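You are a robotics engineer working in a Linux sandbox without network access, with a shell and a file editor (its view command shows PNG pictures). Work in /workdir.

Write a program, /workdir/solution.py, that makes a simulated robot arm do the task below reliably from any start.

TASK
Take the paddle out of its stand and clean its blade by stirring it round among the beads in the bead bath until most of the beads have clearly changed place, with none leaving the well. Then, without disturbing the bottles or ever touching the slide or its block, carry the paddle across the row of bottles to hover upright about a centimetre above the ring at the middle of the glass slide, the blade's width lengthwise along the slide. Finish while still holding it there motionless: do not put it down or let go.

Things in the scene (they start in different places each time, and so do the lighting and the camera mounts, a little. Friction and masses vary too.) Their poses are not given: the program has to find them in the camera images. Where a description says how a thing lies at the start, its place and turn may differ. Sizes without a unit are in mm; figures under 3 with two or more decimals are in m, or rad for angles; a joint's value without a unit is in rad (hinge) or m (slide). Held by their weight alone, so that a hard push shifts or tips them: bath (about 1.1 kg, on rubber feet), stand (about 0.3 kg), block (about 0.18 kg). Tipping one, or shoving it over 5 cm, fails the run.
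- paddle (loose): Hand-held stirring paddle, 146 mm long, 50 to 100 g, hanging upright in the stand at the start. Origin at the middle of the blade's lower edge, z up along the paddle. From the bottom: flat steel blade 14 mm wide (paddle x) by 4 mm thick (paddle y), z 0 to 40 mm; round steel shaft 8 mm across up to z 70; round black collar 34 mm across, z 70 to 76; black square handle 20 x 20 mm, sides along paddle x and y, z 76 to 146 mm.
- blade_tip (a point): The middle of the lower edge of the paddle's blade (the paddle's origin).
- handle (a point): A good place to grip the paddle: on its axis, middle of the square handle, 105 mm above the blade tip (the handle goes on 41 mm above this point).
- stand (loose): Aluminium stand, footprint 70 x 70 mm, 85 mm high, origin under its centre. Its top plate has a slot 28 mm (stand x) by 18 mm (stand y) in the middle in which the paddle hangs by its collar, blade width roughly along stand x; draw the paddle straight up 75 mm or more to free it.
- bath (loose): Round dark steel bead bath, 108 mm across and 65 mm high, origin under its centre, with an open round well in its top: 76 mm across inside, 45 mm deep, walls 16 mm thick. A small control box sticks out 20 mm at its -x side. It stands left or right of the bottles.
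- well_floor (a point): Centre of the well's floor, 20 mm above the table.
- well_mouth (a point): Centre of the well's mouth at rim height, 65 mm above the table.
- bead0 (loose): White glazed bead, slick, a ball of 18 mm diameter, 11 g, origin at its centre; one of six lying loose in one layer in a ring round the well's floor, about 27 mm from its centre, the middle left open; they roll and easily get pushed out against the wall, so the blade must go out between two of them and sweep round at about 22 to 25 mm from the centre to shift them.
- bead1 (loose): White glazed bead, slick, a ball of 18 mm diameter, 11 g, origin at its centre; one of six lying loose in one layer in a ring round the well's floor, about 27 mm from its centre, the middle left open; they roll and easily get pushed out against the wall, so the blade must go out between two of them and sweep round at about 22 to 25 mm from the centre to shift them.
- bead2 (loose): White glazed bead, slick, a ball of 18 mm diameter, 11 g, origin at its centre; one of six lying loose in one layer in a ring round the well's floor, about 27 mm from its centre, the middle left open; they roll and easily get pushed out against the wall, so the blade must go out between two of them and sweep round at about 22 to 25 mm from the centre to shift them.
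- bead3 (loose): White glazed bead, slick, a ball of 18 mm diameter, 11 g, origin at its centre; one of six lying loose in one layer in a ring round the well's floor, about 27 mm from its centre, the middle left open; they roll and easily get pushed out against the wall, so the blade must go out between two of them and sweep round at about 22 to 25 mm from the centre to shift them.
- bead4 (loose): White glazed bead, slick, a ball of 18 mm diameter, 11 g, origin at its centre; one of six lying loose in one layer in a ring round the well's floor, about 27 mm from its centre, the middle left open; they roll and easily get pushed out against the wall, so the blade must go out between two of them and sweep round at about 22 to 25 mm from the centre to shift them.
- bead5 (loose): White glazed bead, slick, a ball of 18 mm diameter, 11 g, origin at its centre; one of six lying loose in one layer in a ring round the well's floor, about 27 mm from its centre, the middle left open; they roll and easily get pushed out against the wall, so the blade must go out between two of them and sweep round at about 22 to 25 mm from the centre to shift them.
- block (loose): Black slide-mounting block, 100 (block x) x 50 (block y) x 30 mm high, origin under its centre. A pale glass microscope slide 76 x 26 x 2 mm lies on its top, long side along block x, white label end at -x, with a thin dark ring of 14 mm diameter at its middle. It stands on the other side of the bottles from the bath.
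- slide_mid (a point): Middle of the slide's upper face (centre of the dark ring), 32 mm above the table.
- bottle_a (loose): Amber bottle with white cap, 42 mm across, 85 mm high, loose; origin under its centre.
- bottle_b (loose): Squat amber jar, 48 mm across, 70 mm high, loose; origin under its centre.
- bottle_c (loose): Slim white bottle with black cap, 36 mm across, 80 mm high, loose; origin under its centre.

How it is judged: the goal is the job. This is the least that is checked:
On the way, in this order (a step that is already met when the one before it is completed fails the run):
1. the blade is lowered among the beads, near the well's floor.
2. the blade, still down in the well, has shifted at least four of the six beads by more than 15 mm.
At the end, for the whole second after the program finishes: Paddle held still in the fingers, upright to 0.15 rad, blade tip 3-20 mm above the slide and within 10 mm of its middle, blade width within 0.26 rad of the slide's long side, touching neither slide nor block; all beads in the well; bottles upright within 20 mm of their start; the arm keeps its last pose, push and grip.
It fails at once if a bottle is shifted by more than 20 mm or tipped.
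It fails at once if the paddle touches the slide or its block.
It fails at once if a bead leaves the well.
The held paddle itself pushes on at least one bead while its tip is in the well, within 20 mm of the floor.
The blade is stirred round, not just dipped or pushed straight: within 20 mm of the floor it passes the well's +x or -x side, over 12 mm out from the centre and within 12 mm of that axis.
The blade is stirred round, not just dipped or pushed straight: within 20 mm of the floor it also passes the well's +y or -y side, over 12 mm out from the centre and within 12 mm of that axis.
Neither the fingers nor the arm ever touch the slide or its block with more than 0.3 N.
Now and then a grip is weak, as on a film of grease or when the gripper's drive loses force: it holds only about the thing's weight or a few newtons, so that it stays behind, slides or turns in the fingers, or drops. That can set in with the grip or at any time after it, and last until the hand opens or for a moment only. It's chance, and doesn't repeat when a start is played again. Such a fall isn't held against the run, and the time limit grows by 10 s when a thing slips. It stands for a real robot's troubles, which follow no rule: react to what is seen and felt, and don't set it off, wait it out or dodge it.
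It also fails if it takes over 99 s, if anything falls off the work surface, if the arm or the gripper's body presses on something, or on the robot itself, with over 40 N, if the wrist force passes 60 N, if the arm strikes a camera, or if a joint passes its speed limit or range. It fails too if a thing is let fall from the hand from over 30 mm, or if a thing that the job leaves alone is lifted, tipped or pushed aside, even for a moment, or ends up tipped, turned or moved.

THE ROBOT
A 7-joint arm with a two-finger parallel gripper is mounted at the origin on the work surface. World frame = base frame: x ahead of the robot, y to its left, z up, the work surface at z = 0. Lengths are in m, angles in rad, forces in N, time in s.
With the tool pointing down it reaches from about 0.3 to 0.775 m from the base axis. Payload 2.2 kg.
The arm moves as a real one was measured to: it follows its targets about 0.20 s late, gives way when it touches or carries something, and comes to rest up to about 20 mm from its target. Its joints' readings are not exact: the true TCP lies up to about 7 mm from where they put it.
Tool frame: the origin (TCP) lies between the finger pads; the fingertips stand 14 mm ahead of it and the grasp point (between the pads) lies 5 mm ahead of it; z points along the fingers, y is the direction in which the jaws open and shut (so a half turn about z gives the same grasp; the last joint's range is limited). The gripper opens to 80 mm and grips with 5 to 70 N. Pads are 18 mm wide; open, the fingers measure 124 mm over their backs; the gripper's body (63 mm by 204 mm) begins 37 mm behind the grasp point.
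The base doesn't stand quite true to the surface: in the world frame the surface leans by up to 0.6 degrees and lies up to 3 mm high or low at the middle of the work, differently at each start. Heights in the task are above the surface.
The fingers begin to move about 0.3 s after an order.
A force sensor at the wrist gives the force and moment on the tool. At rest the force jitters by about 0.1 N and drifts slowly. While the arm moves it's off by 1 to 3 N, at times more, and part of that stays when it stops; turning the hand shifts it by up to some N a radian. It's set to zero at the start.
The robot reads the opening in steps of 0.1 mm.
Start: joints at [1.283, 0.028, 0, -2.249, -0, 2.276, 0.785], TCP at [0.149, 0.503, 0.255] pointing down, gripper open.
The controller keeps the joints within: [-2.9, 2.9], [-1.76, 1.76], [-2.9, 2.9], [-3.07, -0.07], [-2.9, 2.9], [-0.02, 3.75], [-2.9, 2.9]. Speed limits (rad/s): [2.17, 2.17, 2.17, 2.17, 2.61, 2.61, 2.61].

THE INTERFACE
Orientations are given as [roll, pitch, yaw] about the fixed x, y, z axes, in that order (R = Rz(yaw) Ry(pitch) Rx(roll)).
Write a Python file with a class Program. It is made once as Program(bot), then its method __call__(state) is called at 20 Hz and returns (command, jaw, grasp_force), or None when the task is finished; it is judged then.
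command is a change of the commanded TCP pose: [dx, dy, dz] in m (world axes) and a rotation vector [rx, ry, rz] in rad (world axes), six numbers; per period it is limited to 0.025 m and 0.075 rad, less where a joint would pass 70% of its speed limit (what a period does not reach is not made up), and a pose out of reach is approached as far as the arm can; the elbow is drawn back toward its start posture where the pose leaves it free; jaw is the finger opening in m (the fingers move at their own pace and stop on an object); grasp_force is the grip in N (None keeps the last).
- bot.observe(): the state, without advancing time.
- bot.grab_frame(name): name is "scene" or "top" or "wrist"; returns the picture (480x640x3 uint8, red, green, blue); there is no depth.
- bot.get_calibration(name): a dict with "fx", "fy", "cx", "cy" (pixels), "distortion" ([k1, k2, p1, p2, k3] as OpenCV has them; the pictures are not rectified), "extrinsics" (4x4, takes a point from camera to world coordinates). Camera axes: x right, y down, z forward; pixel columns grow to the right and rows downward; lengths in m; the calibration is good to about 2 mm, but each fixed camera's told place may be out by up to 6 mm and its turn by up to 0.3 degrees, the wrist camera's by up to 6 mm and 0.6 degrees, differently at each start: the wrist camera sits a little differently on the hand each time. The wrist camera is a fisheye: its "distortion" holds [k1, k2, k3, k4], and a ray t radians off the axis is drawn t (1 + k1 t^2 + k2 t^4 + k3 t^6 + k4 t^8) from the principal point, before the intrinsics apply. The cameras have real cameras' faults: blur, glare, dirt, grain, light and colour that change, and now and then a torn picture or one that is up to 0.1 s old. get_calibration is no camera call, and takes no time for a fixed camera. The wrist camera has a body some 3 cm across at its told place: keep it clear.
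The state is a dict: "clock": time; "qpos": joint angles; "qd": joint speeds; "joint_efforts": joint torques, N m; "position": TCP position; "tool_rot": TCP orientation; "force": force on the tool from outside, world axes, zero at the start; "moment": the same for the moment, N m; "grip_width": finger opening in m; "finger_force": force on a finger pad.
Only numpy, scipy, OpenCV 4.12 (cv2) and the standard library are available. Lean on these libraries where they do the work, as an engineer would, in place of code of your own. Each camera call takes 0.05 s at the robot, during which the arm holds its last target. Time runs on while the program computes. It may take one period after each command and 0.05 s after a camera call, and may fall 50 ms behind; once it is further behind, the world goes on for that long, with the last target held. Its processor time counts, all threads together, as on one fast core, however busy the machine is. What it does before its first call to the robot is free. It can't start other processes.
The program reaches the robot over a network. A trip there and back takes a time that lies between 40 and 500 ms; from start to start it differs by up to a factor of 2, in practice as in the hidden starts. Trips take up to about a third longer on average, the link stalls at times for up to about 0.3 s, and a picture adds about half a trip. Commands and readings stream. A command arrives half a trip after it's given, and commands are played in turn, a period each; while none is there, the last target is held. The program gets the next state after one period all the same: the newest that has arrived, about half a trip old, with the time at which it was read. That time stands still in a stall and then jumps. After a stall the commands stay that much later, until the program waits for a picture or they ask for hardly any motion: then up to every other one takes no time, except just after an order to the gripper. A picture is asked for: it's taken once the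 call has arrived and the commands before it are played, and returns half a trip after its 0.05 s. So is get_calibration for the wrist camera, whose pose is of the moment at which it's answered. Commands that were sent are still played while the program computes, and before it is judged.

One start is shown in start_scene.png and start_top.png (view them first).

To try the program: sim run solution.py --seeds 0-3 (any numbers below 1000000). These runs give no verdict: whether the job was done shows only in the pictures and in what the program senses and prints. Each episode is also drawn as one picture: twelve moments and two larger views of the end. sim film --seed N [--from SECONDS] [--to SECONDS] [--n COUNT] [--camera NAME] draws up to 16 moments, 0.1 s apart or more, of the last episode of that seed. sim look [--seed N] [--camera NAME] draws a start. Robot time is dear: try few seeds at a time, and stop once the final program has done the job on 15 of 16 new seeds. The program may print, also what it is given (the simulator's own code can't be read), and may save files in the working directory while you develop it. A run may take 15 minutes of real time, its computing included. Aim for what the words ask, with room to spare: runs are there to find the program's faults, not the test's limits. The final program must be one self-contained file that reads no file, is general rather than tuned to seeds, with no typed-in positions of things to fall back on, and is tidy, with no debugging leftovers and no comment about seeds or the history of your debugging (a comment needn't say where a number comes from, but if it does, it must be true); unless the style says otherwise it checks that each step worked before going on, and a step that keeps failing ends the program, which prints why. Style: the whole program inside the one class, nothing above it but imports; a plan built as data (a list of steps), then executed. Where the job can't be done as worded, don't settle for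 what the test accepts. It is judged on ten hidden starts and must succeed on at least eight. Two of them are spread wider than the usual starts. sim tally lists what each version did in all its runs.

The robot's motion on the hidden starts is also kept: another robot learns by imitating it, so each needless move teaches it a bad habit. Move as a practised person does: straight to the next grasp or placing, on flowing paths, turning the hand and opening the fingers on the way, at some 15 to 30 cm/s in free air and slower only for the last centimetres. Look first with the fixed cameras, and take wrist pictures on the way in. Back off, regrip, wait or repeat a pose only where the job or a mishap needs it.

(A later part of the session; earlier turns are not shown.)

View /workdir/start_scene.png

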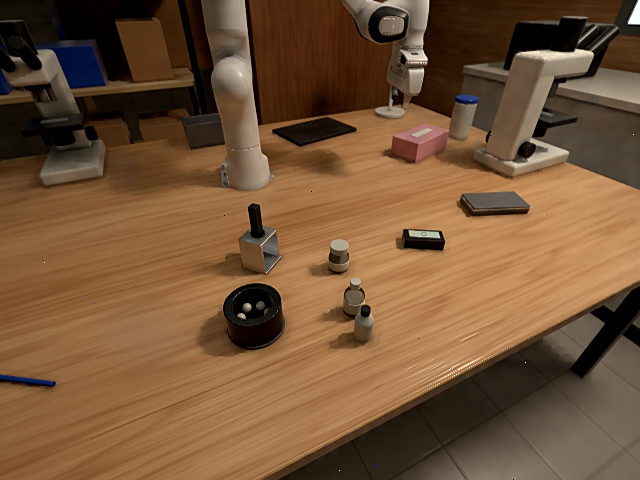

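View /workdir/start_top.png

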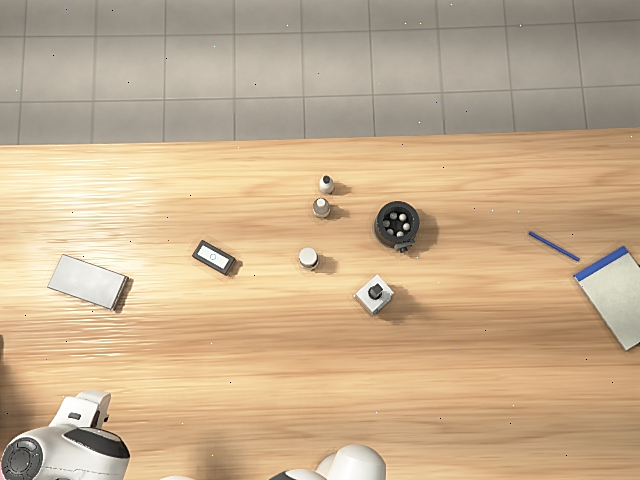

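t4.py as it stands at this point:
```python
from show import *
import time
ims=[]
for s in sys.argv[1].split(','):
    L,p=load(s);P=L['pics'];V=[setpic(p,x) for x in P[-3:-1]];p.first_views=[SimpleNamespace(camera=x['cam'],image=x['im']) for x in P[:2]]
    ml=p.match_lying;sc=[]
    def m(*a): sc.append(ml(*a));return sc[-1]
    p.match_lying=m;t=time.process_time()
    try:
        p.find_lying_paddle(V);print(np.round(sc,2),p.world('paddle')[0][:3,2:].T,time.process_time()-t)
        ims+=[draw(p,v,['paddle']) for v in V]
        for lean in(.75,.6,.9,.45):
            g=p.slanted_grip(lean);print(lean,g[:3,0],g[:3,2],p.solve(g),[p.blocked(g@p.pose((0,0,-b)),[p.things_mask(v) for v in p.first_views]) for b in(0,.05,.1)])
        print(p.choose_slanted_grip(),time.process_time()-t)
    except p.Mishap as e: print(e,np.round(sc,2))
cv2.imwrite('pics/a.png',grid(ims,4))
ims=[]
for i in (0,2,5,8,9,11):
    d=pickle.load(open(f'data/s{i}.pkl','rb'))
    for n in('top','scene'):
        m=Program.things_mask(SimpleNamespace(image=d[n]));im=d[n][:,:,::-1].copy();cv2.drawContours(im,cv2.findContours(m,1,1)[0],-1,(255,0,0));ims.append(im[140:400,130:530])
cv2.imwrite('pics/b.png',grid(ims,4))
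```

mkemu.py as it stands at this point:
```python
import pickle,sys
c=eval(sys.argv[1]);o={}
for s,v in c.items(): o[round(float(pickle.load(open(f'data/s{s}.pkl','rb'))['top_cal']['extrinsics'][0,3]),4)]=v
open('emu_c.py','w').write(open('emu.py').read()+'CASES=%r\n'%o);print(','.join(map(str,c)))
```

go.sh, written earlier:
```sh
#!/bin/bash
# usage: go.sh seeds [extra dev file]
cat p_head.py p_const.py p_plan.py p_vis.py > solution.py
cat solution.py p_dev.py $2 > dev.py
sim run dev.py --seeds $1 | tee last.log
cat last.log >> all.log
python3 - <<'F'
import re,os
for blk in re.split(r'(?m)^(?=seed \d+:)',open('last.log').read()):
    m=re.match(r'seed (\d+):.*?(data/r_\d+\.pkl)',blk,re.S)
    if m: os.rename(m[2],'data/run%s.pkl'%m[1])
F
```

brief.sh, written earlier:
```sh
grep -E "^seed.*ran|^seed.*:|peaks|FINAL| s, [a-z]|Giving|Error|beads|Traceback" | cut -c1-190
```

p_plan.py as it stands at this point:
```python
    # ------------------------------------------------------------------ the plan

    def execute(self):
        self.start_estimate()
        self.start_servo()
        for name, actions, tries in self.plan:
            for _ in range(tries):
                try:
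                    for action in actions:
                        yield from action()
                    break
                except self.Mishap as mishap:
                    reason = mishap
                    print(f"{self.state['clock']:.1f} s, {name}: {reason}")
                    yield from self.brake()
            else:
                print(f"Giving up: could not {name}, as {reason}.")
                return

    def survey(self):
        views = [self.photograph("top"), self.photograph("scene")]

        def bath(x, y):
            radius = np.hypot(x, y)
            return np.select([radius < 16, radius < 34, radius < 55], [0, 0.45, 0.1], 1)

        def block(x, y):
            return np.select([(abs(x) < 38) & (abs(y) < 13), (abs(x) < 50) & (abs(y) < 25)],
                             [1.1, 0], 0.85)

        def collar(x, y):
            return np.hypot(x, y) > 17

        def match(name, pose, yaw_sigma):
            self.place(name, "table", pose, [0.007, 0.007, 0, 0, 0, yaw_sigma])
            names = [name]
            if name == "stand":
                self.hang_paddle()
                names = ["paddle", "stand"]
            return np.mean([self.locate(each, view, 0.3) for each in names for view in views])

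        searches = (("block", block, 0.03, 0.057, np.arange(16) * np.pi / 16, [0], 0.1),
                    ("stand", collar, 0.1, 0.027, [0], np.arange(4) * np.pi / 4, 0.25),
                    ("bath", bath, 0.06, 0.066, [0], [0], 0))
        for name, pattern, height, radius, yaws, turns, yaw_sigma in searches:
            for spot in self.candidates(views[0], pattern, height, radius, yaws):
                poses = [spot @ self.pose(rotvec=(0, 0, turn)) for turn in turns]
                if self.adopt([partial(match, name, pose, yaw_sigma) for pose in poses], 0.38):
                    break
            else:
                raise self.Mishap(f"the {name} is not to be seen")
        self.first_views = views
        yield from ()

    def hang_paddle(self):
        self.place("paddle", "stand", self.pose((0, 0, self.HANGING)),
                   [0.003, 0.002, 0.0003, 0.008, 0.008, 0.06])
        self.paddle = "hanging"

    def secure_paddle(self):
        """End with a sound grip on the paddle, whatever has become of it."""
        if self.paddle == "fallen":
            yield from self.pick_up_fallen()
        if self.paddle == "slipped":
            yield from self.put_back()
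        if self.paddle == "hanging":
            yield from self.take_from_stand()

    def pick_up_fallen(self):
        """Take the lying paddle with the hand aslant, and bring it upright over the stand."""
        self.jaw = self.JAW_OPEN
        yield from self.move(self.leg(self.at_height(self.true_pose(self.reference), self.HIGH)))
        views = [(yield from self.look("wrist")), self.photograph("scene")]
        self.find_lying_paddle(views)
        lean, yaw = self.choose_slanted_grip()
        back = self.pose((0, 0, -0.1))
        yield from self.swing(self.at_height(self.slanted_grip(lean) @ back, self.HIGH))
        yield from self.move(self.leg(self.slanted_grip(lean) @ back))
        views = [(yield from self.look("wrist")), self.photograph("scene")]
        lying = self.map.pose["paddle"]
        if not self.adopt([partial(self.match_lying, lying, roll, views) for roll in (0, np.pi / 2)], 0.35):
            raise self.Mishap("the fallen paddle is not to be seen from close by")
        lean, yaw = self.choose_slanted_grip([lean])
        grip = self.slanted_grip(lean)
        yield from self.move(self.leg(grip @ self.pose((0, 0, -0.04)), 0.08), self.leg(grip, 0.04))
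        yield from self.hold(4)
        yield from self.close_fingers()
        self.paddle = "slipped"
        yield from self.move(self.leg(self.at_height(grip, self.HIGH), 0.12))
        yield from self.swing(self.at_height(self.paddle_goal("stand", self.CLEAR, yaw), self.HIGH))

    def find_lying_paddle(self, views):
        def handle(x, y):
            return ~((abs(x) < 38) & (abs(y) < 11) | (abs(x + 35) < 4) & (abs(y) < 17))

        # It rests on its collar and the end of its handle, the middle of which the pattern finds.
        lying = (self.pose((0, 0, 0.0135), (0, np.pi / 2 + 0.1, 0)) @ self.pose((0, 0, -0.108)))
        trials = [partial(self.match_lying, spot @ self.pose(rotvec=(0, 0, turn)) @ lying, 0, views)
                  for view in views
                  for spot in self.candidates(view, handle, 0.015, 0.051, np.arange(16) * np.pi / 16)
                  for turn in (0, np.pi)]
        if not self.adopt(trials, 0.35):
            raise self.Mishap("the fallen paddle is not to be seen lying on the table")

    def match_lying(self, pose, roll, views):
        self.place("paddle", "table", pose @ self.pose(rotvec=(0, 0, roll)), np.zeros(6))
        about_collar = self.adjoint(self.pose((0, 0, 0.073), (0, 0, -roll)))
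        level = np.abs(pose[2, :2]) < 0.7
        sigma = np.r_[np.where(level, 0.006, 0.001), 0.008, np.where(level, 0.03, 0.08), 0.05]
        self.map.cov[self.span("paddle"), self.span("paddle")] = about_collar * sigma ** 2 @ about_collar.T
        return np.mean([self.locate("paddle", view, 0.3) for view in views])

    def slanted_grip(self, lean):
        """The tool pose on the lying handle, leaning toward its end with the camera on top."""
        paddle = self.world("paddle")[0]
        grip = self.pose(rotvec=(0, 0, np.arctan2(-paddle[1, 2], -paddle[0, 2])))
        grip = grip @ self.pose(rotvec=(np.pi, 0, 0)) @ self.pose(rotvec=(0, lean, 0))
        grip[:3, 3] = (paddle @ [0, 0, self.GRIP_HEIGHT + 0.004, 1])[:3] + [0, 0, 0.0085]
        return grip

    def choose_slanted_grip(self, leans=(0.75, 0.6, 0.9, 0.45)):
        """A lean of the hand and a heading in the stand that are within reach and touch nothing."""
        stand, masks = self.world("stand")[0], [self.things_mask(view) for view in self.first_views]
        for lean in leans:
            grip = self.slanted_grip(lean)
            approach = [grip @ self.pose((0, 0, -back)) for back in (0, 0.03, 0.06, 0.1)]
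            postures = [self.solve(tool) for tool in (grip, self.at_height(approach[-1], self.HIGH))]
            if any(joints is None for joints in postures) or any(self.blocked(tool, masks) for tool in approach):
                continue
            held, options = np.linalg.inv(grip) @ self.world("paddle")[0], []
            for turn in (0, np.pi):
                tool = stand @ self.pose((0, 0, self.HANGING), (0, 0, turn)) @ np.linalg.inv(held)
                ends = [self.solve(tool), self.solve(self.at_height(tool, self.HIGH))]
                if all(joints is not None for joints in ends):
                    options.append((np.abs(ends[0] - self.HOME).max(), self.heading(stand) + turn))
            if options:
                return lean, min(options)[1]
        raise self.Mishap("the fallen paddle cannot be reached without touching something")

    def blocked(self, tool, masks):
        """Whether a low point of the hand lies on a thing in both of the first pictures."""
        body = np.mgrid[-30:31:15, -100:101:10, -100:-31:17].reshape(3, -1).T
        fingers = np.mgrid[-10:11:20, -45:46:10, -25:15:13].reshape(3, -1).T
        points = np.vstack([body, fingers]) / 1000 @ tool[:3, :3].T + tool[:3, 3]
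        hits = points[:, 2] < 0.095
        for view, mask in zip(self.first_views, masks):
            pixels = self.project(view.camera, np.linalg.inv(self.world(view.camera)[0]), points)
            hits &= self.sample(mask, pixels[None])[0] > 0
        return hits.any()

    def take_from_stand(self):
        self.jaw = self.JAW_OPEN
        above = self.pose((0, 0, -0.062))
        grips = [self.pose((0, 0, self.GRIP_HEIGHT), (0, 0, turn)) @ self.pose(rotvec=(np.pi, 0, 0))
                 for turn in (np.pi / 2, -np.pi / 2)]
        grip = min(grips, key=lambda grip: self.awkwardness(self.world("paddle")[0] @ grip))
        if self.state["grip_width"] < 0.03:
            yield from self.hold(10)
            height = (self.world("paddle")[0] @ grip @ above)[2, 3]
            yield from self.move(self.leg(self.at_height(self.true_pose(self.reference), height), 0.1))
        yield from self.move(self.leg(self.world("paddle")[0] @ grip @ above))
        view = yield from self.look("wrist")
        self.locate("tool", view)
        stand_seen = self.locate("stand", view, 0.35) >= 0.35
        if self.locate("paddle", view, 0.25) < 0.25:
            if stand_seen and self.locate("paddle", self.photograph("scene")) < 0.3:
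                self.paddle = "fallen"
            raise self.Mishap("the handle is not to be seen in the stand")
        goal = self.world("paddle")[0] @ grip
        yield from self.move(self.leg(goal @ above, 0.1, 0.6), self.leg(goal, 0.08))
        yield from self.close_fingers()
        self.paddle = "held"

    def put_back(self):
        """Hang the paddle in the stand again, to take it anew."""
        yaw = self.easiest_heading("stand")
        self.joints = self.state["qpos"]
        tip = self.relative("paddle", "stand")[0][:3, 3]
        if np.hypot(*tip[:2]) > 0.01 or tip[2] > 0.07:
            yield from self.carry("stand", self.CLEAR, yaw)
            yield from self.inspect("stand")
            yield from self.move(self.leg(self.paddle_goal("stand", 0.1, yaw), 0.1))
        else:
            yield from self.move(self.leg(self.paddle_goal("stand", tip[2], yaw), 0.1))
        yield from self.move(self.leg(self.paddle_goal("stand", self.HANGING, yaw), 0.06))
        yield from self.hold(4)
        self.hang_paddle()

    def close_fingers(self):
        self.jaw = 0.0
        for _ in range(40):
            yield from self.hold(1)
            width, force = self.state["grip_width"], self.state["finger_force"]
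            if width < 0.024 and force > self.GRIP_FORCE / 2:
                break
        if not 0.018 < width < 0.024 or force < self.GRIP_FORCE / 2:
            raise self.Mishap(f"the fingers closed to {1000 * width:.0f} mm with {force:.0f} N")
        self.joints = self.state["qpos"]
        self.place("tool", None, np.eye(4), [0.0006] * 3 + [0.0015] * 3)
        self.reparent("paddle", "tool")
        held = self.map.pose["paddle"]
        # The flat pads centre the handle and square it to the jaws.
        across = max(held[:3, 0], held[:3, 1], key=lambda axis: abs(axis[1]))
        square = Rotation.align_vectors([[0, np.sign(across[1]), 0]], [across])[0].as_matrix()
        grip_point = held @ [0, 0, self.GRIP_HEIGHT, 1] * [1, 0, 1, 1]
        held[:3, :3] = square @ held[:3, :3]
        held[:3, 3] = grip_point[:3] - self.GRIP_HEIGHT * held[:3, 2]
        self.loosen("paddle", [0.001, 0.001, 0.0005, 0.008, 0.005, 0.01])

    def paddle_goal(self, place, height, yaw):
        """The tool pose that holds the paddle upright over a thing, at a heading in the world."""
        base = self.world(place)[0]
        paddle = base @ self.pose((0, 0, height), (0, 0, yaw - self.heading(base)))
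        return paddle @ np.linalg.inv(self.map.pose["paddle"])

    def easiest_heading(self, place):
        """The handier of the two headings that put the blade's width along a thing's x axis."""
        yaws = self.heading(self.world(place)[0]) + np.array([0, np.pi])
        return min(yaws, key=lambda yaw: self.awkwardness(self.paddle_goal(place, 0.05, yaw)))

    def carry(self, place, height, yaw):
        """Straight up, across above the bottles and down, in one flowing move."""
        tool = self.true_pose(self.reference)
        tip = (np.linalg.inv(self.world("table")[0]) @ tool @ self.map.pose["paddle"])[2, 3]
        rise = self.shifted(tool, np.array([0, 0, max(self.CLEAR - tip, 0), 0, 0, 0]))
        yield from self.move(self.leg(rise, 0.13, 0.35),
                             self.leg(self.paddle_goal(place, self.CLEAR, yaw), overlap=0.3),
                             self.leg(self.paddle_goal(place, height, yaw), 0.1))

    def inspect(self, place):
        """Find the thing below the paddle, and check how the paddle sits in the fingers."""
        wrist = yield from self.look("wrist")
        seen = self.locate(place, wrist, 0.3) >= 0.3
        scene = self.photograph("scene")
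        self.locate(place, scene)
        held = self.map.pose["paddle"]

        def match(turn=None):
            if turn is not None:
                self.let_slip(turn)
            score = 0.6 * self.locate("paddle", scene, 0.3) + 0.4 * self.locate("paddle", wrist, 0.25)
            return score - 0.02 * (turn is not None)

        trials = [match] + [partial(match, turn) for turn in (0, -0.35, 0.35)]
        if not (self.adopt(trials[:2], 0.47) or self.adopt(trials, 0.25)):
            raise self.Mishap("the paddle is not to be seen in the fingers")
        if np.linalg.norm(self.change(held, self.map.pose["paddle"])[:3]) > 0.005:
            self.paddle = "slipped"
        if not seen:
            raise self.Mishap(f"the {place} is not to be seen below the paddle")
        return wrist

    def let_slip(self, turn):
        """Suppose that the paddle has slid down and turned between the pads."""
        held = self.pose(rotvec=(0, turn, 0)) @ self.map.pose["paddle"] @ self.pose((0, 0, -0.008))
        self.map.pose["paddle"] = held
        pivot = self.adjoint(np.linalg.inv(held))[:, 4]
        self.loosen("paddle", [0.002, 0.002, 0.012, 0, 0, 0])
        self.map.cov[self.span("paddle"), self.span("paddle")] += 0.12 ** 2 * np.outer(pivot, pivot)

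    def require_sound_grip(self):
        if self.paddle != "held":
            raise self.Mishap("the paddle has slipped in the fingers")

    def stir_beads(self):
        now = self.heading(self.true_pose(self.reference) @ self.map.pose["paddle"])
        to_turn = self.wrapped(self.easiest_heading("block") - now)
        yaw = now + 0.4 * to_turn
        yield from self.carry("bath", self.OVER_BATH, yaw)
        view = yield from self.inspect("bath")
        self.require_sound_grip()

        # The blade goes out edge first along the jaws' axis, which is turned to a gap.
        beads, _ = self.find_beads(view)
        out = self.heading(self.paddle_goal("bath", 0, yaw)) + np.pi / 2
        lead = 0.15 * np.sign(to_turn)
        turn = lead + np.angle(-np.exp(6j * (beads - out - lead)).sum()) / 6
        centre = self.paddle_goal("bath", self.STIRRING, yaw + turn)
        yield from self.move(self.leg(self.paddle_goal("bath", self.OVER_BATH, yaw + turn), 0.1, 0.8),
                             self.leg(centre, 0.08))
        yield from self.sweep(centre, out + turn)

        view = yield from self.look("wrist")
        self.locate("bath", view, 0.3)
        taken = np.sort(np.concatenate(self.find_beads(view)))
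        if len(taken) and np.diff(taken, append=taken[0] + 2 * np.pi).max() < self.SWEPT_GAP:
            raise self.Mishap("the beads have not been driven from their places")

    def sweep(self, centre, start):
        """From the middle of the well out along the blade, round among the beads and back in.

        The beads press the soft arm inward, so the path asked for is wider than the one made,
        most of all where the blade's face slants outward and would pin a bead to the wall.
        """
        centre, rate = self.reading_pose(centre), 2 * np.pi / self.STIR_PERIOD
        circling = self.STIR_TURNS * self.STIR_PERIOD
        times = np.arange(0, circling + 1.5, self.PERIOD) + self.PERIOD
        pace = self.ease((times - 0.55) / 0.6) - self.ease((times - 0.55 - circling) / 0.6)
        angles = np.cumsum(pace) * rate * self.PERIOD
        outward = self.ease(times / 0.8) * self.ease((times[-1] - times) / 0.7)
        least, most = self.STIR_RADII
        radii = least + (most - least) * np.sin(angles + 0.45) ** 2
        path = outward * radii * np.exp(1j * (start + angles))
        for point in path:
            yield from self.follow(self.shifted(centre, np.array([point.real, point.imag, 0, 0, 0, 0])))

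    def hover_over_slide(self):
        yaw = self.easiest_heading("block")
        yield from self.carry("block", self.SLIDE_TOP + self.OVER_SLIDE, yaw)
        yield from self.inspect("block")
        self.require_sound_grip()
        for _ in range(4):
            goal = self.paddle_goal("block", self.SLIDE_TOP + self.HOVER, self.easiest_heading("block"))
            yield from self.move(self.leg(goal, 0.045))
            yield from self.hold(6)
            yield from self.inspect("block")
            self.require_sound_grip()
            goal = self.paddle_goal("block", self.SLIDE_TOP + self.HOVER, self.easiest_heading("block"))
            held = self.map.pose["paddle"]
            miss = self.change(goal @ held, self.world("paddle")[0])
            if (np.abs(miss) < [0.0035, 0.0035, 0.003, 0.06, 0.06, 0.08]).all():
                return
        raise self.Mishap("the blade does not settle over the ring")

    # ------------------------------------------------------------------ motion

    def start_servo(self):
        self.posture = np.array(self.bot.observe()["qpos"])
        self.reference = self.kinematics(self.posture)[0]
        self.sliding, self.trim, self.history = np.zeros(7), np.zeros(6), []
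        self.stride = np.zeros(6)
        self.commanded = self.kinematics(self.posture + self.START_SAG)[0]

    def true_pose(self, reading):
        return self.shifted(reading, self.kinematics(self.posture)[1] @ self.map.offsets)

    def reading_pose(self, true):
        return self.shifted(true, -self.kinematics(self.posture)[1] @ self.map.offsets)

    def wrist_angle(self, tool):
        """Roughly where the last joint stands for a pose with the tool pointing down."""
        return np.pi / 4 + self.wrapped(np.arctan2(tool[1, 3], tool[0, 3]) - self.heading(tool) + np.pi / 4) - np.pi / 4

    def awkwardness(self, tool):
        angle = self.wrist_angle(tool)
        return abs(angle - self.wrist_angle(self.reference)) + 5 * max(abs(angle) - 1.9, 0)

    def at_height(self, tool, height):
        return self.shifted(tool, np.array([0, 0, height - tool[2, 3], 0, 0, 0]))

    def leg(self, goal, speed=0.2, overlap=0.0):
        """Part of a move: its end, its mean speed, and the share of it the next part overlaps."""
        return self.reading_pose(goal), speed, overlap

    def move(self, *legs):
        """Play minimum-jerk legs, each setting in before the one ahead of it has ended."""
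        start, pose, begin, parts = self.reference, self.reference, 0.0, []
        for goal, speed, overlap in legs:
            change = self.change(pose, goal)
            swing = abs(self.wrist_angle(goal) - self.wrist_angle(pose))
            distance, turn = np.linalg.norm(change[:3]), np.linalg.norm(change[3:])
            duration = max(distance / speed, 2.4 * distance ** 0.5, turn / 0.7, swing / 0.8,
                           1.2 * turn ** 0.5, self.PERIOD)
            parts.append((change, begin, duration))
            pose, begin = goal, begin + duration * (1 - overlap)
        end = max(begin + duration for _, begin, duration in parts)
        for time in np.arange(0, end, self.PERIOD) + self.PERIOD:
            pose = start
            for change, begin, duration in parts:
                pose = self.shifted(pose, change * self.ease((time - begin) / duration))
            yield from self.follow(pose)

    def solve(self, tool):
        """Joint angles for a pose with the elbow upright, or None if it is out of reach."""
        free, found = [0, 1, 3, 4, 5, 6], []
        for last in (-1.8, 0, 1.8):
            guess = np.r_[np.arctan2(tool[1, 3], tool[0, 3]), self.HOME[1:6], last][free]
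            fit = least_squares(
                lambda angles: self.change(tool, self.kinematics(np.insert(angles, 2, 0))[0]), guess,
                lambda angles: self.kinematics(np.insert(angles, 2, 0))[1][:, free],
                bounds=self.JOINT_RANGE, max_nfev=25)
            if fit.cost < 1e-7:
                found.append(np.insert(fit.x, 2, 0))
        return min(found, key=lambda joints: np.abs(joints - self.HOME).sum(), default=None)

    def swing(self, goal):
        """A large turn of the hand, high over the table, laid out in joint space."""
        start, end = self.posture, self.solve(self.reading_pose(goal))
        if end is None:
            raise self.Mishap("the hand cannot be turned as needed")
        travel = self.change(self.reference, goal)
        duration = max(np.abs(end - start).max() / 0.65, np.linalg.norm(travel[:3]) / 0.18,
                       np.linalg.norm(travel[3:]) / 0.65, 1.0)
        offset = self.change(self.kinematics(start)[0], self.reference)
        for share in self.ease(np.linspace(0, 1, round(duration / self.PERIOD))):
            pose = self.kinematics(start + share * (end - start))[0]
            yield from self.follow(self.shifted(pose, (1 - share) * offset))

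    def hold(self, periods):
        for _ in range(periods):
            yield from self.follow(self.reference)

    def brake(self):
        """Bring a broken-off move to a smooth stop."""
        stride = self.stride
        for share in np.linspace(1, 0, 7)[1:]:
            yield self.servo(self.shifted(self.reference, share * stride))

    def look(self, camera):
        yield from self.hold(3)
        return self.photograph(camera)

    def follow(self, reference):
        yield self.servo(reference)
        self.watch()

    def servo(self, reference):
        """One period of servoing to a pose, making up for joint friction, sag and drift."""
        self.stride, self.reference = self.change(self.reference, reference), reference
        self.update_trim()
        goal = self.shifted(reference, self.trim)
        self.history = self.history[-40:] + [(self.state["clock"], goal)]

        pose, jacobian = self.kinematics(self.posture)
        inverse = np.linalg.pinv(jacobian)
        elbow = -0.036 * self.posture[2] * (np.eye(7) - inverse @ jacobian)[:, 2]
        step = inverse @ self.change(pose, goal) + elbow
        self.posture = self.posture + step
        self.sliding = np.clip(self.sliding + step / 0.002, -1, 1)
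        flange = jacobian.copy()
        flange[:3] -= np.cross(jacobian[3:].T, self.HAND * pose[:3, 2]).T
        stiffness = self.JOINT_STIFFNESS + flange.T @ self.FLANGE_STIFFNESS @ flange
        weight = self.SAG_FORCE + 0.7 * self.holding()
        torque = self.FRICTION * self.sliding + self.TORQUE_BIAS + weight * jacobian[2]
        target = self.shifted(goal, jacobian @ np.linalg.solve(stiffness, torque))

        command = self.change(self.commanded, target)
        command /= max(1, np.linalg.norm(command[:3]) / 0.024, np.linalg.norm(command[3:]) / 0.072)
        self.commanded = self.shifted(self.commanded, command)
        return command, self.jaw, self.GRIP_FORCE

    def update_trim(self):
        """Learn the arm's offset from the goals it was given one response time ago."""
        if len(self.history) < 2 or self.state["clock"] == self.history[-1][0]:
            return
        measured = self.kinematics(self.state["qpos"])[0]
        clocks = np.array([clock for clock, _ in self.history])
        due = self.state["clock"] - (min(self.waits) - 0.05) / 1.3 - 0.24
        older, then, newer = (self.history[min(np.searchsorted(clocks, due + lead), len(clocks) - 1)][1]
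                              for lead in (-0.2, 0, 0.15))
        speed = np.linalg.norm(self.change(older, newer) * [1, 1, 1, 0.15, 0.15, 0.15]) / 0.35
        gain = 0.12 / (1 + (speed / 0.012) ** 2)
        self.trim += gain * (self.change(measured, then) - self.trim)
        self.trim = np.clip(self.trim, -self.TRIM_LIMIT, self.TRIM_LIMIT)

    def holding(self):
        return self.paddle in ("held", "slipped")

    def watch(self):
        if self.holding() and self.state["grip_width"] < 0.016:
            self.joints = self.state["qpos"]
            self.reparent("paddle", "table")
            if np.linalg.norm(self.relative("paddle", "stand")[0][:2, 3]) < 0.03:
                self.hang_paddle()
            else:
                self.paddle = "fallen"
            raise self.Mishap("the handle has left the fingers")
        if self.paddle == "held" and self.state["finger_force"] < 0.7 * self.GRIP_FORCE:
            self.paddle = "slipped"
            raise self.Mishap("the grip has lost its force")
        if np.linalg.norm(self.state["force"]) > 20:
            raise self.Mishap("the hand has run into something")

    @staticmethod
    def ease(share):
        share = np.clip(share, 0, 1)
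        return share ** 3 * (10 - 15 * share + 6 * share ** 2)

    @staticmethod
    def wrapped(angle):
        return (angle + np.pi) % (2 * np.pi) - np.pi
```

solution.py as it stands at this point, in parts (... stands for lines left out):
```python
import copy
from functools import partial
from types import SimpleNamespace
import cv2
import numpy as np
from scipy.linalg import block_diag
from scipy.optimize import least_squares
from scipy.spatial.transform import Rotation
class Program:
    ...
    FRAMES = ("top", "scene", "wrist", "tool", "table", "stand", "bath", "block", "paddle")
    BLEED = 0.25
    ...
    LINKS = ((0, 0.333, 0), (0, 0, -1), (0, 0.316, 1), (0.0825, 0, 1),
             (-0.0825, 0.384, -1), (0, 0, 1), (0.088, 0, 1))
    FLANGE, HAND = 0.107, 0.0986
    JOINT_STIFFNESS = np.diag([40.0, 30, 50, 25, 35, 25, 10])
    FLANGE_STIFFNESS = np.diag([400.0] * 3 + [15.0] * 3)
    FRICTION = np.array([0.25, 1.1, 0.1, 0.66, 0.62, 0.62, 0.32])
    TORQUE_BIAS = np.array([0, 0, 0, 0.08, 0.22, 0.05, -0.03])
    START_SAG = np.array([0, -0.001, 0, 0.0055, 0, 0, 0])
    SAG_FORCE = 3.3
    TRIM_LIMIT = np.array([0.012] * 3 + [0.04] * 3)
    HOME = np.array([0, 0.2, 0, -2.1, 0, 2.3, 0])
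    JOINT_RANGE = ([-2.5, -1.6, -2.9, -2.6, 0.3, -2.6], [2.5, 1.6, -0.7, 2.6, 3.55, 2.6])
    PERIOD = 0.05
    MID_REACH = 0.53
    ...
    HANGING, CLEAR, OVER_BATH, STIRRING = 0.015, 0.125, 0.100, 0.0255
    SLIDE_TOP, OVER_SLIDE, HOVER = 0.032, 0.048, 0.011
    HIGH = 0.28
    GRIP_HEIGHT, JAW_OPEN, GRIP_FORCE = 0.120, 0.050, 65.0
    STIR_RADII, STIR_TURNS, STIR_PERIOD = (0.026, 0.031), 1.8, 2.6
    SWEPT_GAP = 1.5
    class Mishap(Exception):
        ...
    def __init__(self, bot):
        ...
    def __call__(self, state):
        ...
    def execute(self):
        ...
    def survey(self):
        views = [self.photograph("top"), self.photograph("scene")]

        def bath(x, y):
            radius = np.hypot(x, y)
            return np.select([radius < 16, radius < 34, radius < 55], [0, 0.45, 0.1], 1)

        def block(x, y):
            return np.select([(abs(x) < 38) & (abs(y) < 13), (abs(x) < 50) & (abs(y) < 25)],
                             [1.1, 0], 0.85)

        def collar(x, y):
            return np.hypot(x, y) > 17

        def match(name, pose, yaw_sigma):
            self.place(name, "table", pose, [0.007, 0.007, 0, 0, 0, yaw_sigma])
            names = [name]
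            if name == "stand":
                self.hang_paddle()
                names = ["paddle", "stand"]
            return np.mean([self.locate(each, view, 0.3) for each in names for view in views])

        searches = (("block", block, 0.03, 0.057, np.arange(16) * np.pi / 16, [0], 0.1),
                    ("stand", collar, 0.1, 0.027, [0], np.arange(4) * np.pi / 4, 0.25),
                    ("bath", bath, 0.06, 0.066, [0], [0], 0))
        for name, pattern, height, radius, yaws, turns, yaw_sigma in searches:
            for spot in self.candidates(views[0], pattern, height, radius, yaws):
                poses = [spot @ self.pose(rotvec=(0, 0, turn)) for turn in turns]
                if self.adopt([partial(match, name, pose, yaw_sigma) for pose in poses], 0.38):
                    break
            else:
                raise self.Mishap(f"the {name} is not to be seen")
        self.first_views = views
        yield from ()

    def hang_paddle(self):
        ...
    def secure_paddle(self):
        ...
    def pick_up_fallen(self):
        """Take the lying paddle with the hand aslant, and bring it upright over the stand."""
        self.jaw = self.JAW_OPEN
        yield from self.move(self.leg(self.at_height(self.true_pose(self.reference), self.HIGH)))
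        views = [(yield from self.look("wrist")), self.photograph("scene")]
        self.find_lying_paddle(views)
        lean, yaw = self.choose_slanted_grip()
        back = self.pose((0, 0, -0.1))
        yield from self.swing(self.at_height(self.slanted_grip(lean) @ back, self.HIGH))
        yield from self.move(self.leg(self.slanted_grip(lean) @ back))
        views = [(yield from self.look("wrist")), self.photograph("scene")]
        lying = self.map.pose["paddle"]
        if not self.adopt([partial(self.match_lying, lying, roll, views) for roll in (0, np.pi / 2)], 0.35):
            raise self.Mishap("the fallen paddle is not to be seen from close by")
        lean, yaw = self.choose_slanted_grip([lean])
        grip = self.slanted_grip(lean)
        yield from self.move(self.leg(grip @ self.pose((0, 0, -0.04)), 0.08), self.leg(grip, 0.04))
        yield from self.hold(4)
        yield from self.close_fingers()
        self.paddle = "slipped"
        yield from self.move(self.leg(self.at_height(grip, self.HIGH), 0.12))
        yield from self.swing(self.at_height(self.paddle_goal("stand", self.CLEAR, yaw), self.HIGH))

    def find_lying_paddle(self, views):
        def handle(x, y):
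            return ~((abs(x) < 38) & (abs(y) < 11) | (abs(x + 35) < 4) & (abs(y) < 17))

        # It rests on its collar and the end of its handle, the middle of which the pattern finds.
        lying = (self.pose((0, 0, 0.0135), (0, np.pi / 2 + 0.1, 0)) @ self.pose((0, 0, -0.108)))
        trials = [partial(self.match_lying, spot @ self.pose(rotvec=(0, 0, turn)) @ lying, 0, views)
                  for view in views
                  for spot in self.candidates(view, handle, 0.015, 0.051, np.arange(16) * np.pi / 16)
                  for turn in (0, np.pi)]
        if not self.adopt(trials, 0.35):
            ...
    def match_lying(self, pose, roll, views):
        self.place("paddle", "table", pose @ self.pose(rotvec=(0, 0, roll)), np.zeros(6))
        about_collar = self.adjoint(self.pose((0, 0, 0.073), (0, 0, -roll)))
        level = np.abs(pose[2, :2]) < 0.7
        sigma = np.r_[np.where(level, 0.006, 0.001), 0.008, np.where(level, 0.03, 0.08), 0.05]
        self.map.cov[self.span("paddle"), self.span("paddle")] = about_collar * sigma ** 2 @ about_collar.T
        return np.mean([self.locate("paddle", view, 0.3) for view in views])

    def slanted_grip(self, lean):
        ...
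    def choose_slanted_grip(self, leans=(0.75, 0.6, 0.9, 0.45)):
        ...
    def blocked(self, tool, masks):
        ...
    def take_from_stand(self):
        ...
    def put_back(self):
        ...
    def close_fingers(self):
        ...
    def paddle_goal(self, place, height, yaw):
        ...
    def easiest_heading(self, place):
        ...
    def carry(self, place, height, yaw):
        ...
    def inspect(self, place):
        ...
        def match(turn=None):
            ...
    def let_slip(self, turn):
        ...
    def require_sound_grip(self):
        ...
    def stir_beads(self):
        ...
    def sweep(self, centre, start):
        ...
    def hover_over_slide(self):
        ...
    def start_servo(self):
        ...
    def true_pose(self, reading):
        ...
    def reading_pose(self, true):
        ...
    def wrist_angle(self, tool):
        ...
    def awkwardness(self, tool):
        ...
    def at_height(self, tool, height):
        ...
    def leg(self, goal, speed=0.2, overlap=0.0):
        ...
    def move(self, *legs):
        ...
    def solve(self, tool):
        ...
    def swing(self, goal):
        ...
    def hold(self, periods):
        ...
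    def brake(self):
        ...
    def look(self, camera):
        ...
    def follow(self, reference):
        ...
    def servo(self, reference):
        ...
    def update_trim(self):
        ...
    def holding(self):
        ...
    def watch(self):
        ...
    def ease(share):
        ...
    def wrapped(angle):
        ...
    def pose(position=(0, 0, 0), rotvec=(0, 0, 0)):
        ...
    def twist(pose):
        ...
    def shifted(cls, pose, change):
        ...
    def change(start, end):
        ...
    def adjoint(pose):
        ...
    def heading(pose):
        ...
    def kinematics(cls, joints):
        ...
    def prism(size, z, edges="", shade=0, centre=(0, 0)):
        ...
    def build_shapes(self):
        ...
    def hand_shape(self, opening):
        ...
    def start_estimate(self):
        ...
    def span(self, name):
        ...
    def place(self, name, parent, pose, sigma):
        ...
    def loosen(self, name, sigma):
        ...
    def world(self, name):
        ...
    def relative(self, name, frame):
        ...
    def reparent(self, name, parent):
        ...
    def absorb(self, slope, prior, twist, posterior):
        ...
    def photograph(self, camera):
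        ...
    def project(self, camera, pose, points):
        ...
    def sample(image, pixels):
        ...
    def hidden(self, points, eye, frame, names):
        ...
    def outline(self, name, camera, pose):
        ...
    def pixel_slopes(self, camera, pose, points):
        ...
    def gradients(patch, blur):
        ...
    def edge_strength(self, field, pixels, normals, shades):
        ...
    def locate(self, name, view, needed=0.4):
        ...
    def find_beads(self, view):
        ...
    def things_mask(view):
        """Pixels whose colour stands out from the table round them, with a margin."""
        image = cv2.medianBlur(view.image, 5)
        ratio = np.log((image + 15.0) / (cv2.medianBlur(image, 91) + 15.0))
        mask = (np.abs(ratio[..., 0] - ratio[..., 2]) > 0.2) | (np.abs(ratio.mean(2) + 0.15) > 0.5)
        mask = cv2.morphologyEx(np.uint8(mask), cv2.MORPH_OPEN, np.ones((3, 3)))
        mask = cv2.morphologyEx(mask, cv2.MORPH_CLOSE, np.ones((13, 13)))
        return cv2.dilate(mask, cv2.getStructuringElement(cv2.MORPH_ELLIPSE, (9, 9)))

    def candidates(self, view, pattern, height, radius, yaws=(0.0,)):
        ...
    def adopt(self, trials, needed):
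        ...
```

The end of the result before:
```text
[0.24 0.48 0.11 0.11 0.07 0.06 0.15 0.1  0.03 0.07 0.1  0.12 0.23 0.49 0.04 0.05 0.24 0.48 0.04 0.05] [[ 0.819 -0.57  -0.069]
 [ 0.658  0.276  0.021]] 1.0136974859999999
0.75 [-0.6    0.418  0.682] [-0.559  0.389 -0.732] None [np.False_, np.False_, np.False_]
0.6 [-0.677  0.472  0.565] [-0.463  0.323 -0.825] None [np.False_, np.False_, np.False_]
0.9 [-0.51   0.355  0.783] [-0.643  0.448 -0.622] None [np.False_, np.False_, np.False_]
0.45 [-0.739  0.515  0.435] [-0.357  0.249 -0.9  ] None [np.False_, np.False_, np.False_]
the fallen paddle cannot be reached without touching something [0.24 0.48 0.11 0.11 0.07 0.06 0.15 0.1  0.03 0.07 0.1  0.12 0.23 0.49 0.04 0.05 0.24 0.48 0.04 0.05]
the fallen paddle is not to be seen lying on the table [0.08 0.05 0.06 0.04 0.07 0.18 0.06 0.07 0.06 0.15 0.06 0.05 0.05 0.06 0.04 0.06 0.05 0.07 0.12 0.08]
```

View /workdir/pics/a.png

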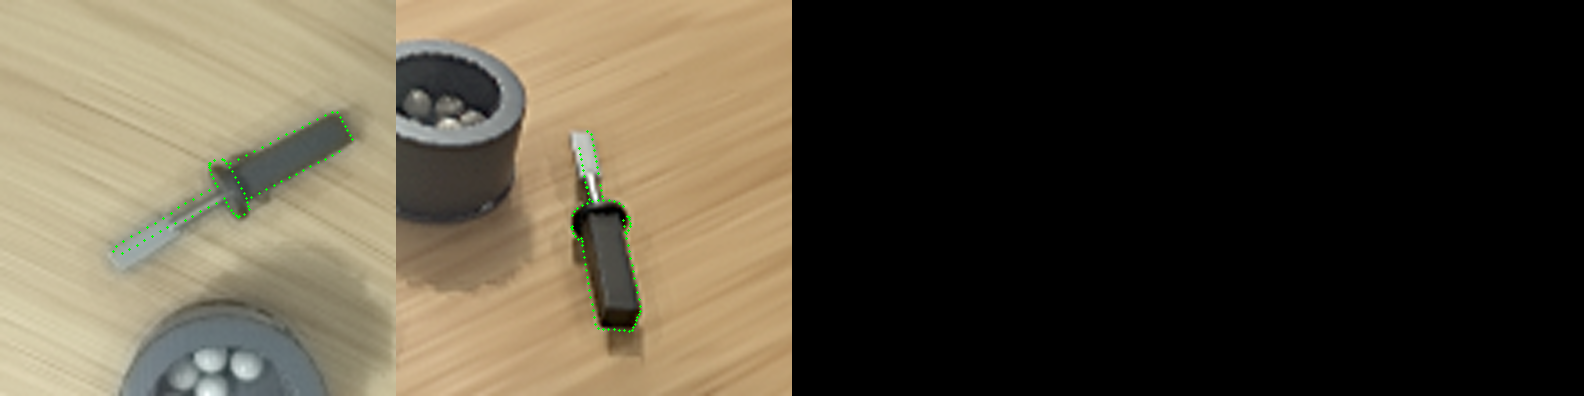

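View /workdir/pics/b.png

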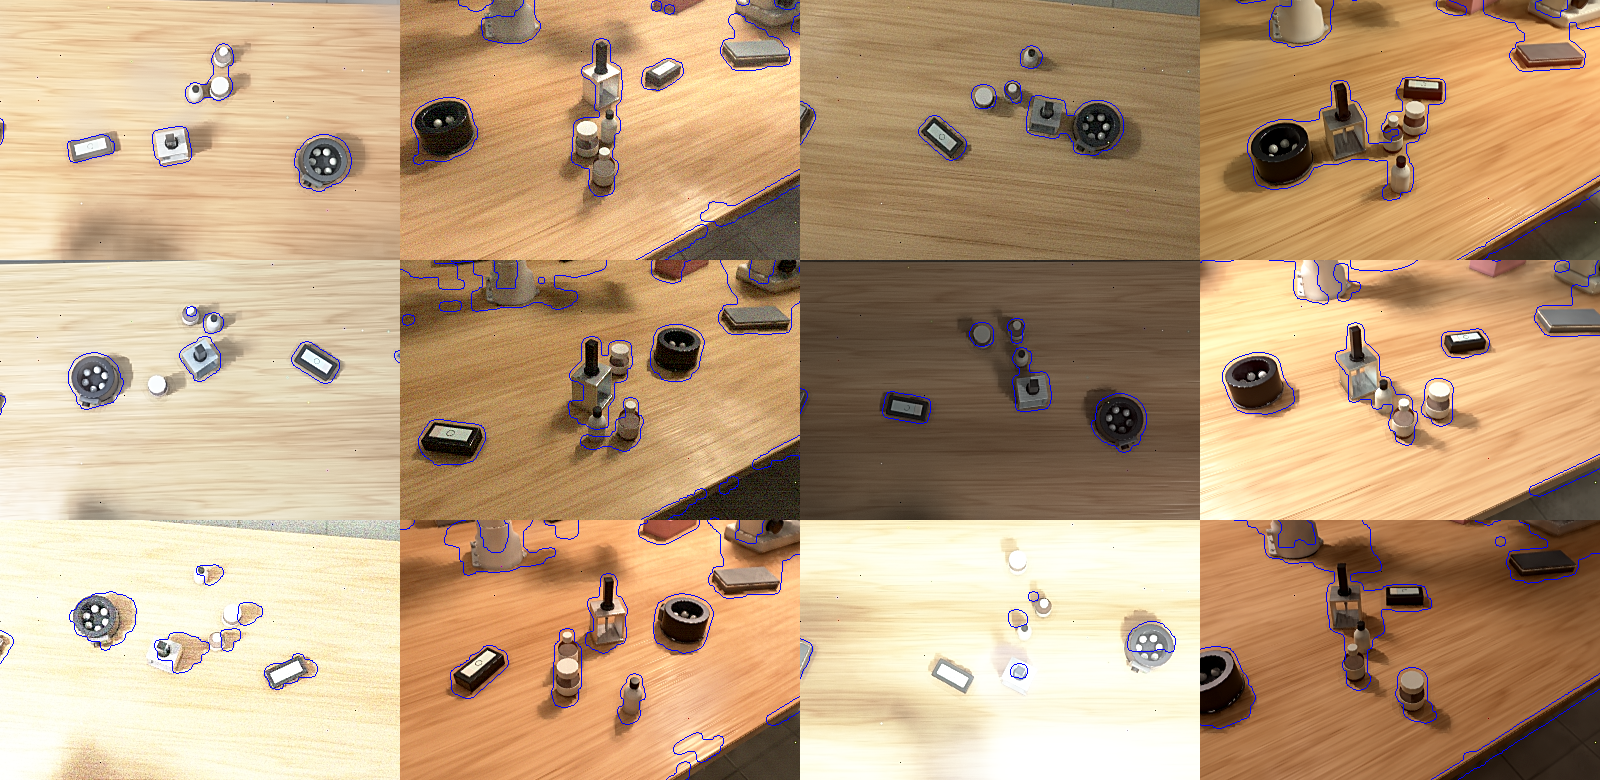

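```bash
cd /workdir; python3 - <<'E'
s=open('p_plan.py').read()
s=s.replace('''self.photograph("scene")]
        self.find_lying_paddle''','''self.photograph("scene"), self.photograph("top")]
        self.find_lying_paddle''')
s=s.replace('''return np.mean([self.locate("paddle", view, 0.3) for view in views])''','''return np.mean(sorted(self.locate("paddle", view, 0.3) for view in views)[-2:])''')
s=s.replace('''for spot in self.candidates(view, handle, 0.015, 0.051, np.arange(16) * np.pi / 16)
                  for turn in (0, np.pi)]
        if not self.adopt(trials, 0.35):''','''for spot in self.candidates(view, handle, 0.015, 0.051, np.arange(16) * np.pi / 16)
                  for turn in (0, np.pi)]
        if not self.adopt(trials, 0.3):''')
s=s.replace("self.adjoint(self.pose((0, 0, 0.073), (0, 0, -roll)))","self.adjoint(self.pose((0, 0, 0.073), (0, 0, -roll)))")
s=s.replace("for roll in (0, np.pi / 2)], 0.35)","for roll in (0, np.pi / 2)], 0.3)")
open('p_plan.py','w').write(s)
s=open('p_vis.py').read()
s=s.replace('''        mask = cv2.morphologyEx(np.uint8(mask)''','''        mask |= image[..., 1] > 245
        mask = cv2.morphologyEx(np.uint8(mask)''').replace("Pixels whose colour stands out from the table round them, with a margin.","Pixels that stand out from the table round them or are washed out, with a margin.")
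open('p_vis.py','w').write(s)
E
cat p_head.py p_const.py p_plan.py p_vis.py > solution.py; sed -i 's/P\[-3:-1\]/P[-3:]/' t4.py; export OMP_NUM_THREADS=1 OPENBLAS_NUM_THREADS=1; python3 t4.py f1,f3
```

View /workdir/pics/a.png

```text
[0.24 0.46 0.11 0.11 0.15 0.11 0.15 0.14 0.07 0.08 0.12 0.14 0.24 0.51 0.06 0.06 0.24 0.48 0.09 0.11 0.19 0.18 0.16 0.17 0.06 0.06 0.07 0.13 0.17 0.18] [[ 0.819 -0.57  -0.069]
 [ 0.658  0.276  0.021]] 1.489685127
0.75 [-0.6    0.418  0.682] [-0.559  0.39  -0.732] None [np.False_, np.False_, np.False_]
0.6 [-0.677  0.472  0.565] [-0.463  0.323 -0.825] None [np.False_, np.False_, np.False_]
0.9 [-0.51   0.355  0.783] [-0.643  0.448 -0.622] None [np.False_, np.False_, np.False_]
0.45 [-0.739  0.515  0.435] [-0.357  0.249 -0.9  ] None [np.False_, np.False_, np.False_]
the fallen paddle cannot be reached without touching something [0.24 0.46 0.11 0.11 0.15 0.11 0.15 0.14 0.07 0.08 0.12 0.14 0.24 0.51 0.06 0.06 0.24 0.48 0.09 0.11 0.19 0.18 0.16 0.17 0.06 0.06 0.07 0.13 0.17 0.18]
the fallen paddle is not to be seen lying on the table [0.09 0.07 0.06 0.06 0.15 0.18 0.07 0.08 0.15 0.15 0.06 0.06 0.06 0.08 0.08 0.07 0.07 0.08 0.11 0.11 0.16 0.15 0.23 0.15 0.08 0.08 0.06 0.07 0.23 0.11]
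```

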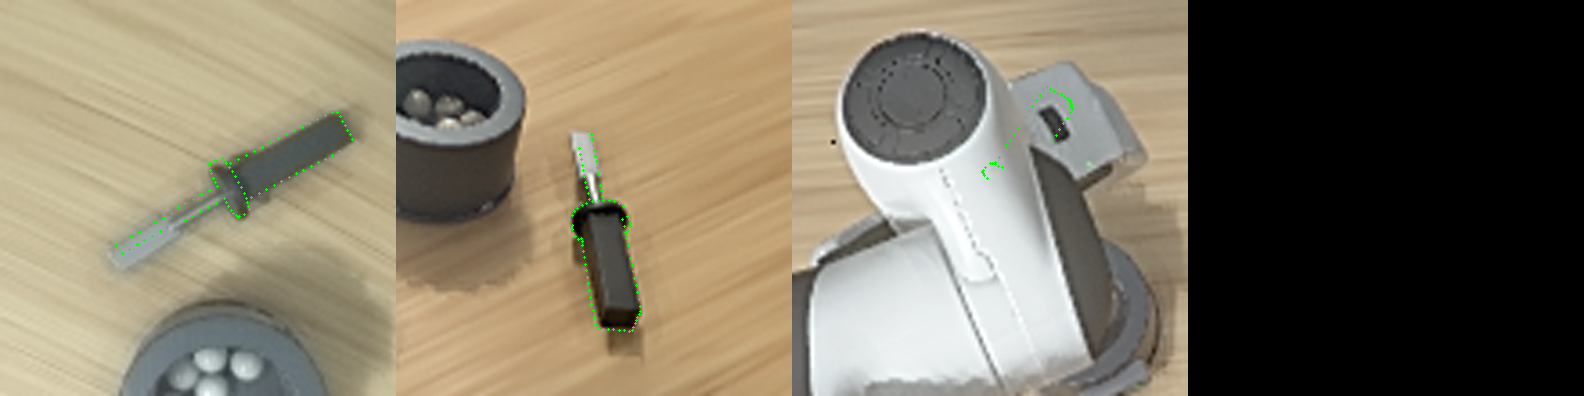

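```bash
cd /workdir; python3 - <<'E'
s=open('p_plan.py').read()
s=s.replace('''        yield from self.move(self.leg(self.at_height(self.true_pose(self.reference), self.HIGH)))
''','''        raised = self.at_height(self.true_pose(self.reference), self.HIGH)
        over = self.pose(np.r_[self.world("paddle")[0][:2, 3], self.HIGH],
                         (0, 0, self.heading(raised))) @ self.pose(rotvec=(np.pi, 0, 0))
        yield from self.move(self.leg(raised, overlap=0.5), self.leg(over))
''')
open('p_plan.py','w').write(s)
E
./go.sh $(python3 mkemu.py "{0:('sweep',30,14,.022),4:('sweep',55,14,.022),7:('block',17,8,.022),8:('bath',24,8,.022)}") emu_c.py | bash brief.sh
```

```text
seed 0: ran (42.67 s, 0.75 s of it while the program computed)
  peaks (forces smoothed over 0.04 s; joint_speed as a share of its limit): {'wrist_N': 7.63, 'joint_speed': 0.5}
       beads [ 43. 118. 183. 233. 298. 353.] gap 1.31
    13.0 s, stir the beads: the grip has lost its force
       beads [ 19.  49. 139. 339.] gap 1.83
       beads [140. 180. 210. 340.] gap 2.79
    FINAL [ 0.05  2.02 41.72 -0.01 -0.01  3.14] t 40.3833
seed 4: ran (39.21 s, 0.71 s of it while the program computed)
  peaks (forces smoothed over 0.04 s; joint_speed as a share of its limit): {'wrist_N': 6.33, 'joint_speed': 0.5}
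       beads [ 11.  61. 126. 201. 316.] gap 1.31
    13.0 s, stir the beads: the grip has lost its force
       beads [127. 177. 222. 302. 342.] gap 2.53
       beads [157. 202. 327.] gap 3.32
    FINAL [-0.9  -0.51 42.33  0.   -0.    0.  ] t 37.1667
seed 7: ran (54.2 s, 1.6 s of it while the program computed)
  peaks (forces smoothed over 0.04 s; joint_speed as a share of its limit): {'wrist_N': 3.89, 'joint_speed': 0.51}
       beads [ 23.  78. 133. 198. 328.] gap 1.13
       beads [143. 193. 333.] gap 2.97
    18.1 s, hover over the slide: the grip has lost its force
    18.6 s, hover over the slide: the handle has left the fingers
    43.8 s, hover over the slide: the grip has lost its force
    FINAL [-0.31 -0.55 42.68 -0.   -0.    3.14] t 52.2333
seed 8: ran (18.32 s, 3.11 s of it while the program computed)
  peaks (forces smoothed over 0.04 s; joint_speed as a share of its limit): {'wrist_N': 2.55, 'joint_speed': 0.56}
    8.4 s, stir the beads: the grip has lost its force
    8.9 s, stir the beads: the handle has left the fingers
    9.8 s, stir the beads: the fallen paddle is not to be seen lying on the table
    12.7 s, stir the beads: the fallen paddle is not to be seen lying on the table
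    14.9 s, stir the beads: the fallen paddle is not to be seen lying on the table
    Giving up: could not stir the beads, as the fallen paddle is not to be seen lying on the table.
    FINAL [-536.57  -64.14  100.77   -0.     -0.     -0.81] t 16.8417
seed 0 drawn, picture: /workdir/pics/film_42_0.png
seed 4 drawn, picture: /workdir/pics/film_42_4.png
seed 7 drawn, picture: /workdir/pics/film_42_7.png
seed 8 drawn, picture: /workdir/pics/film_42_8.png
```

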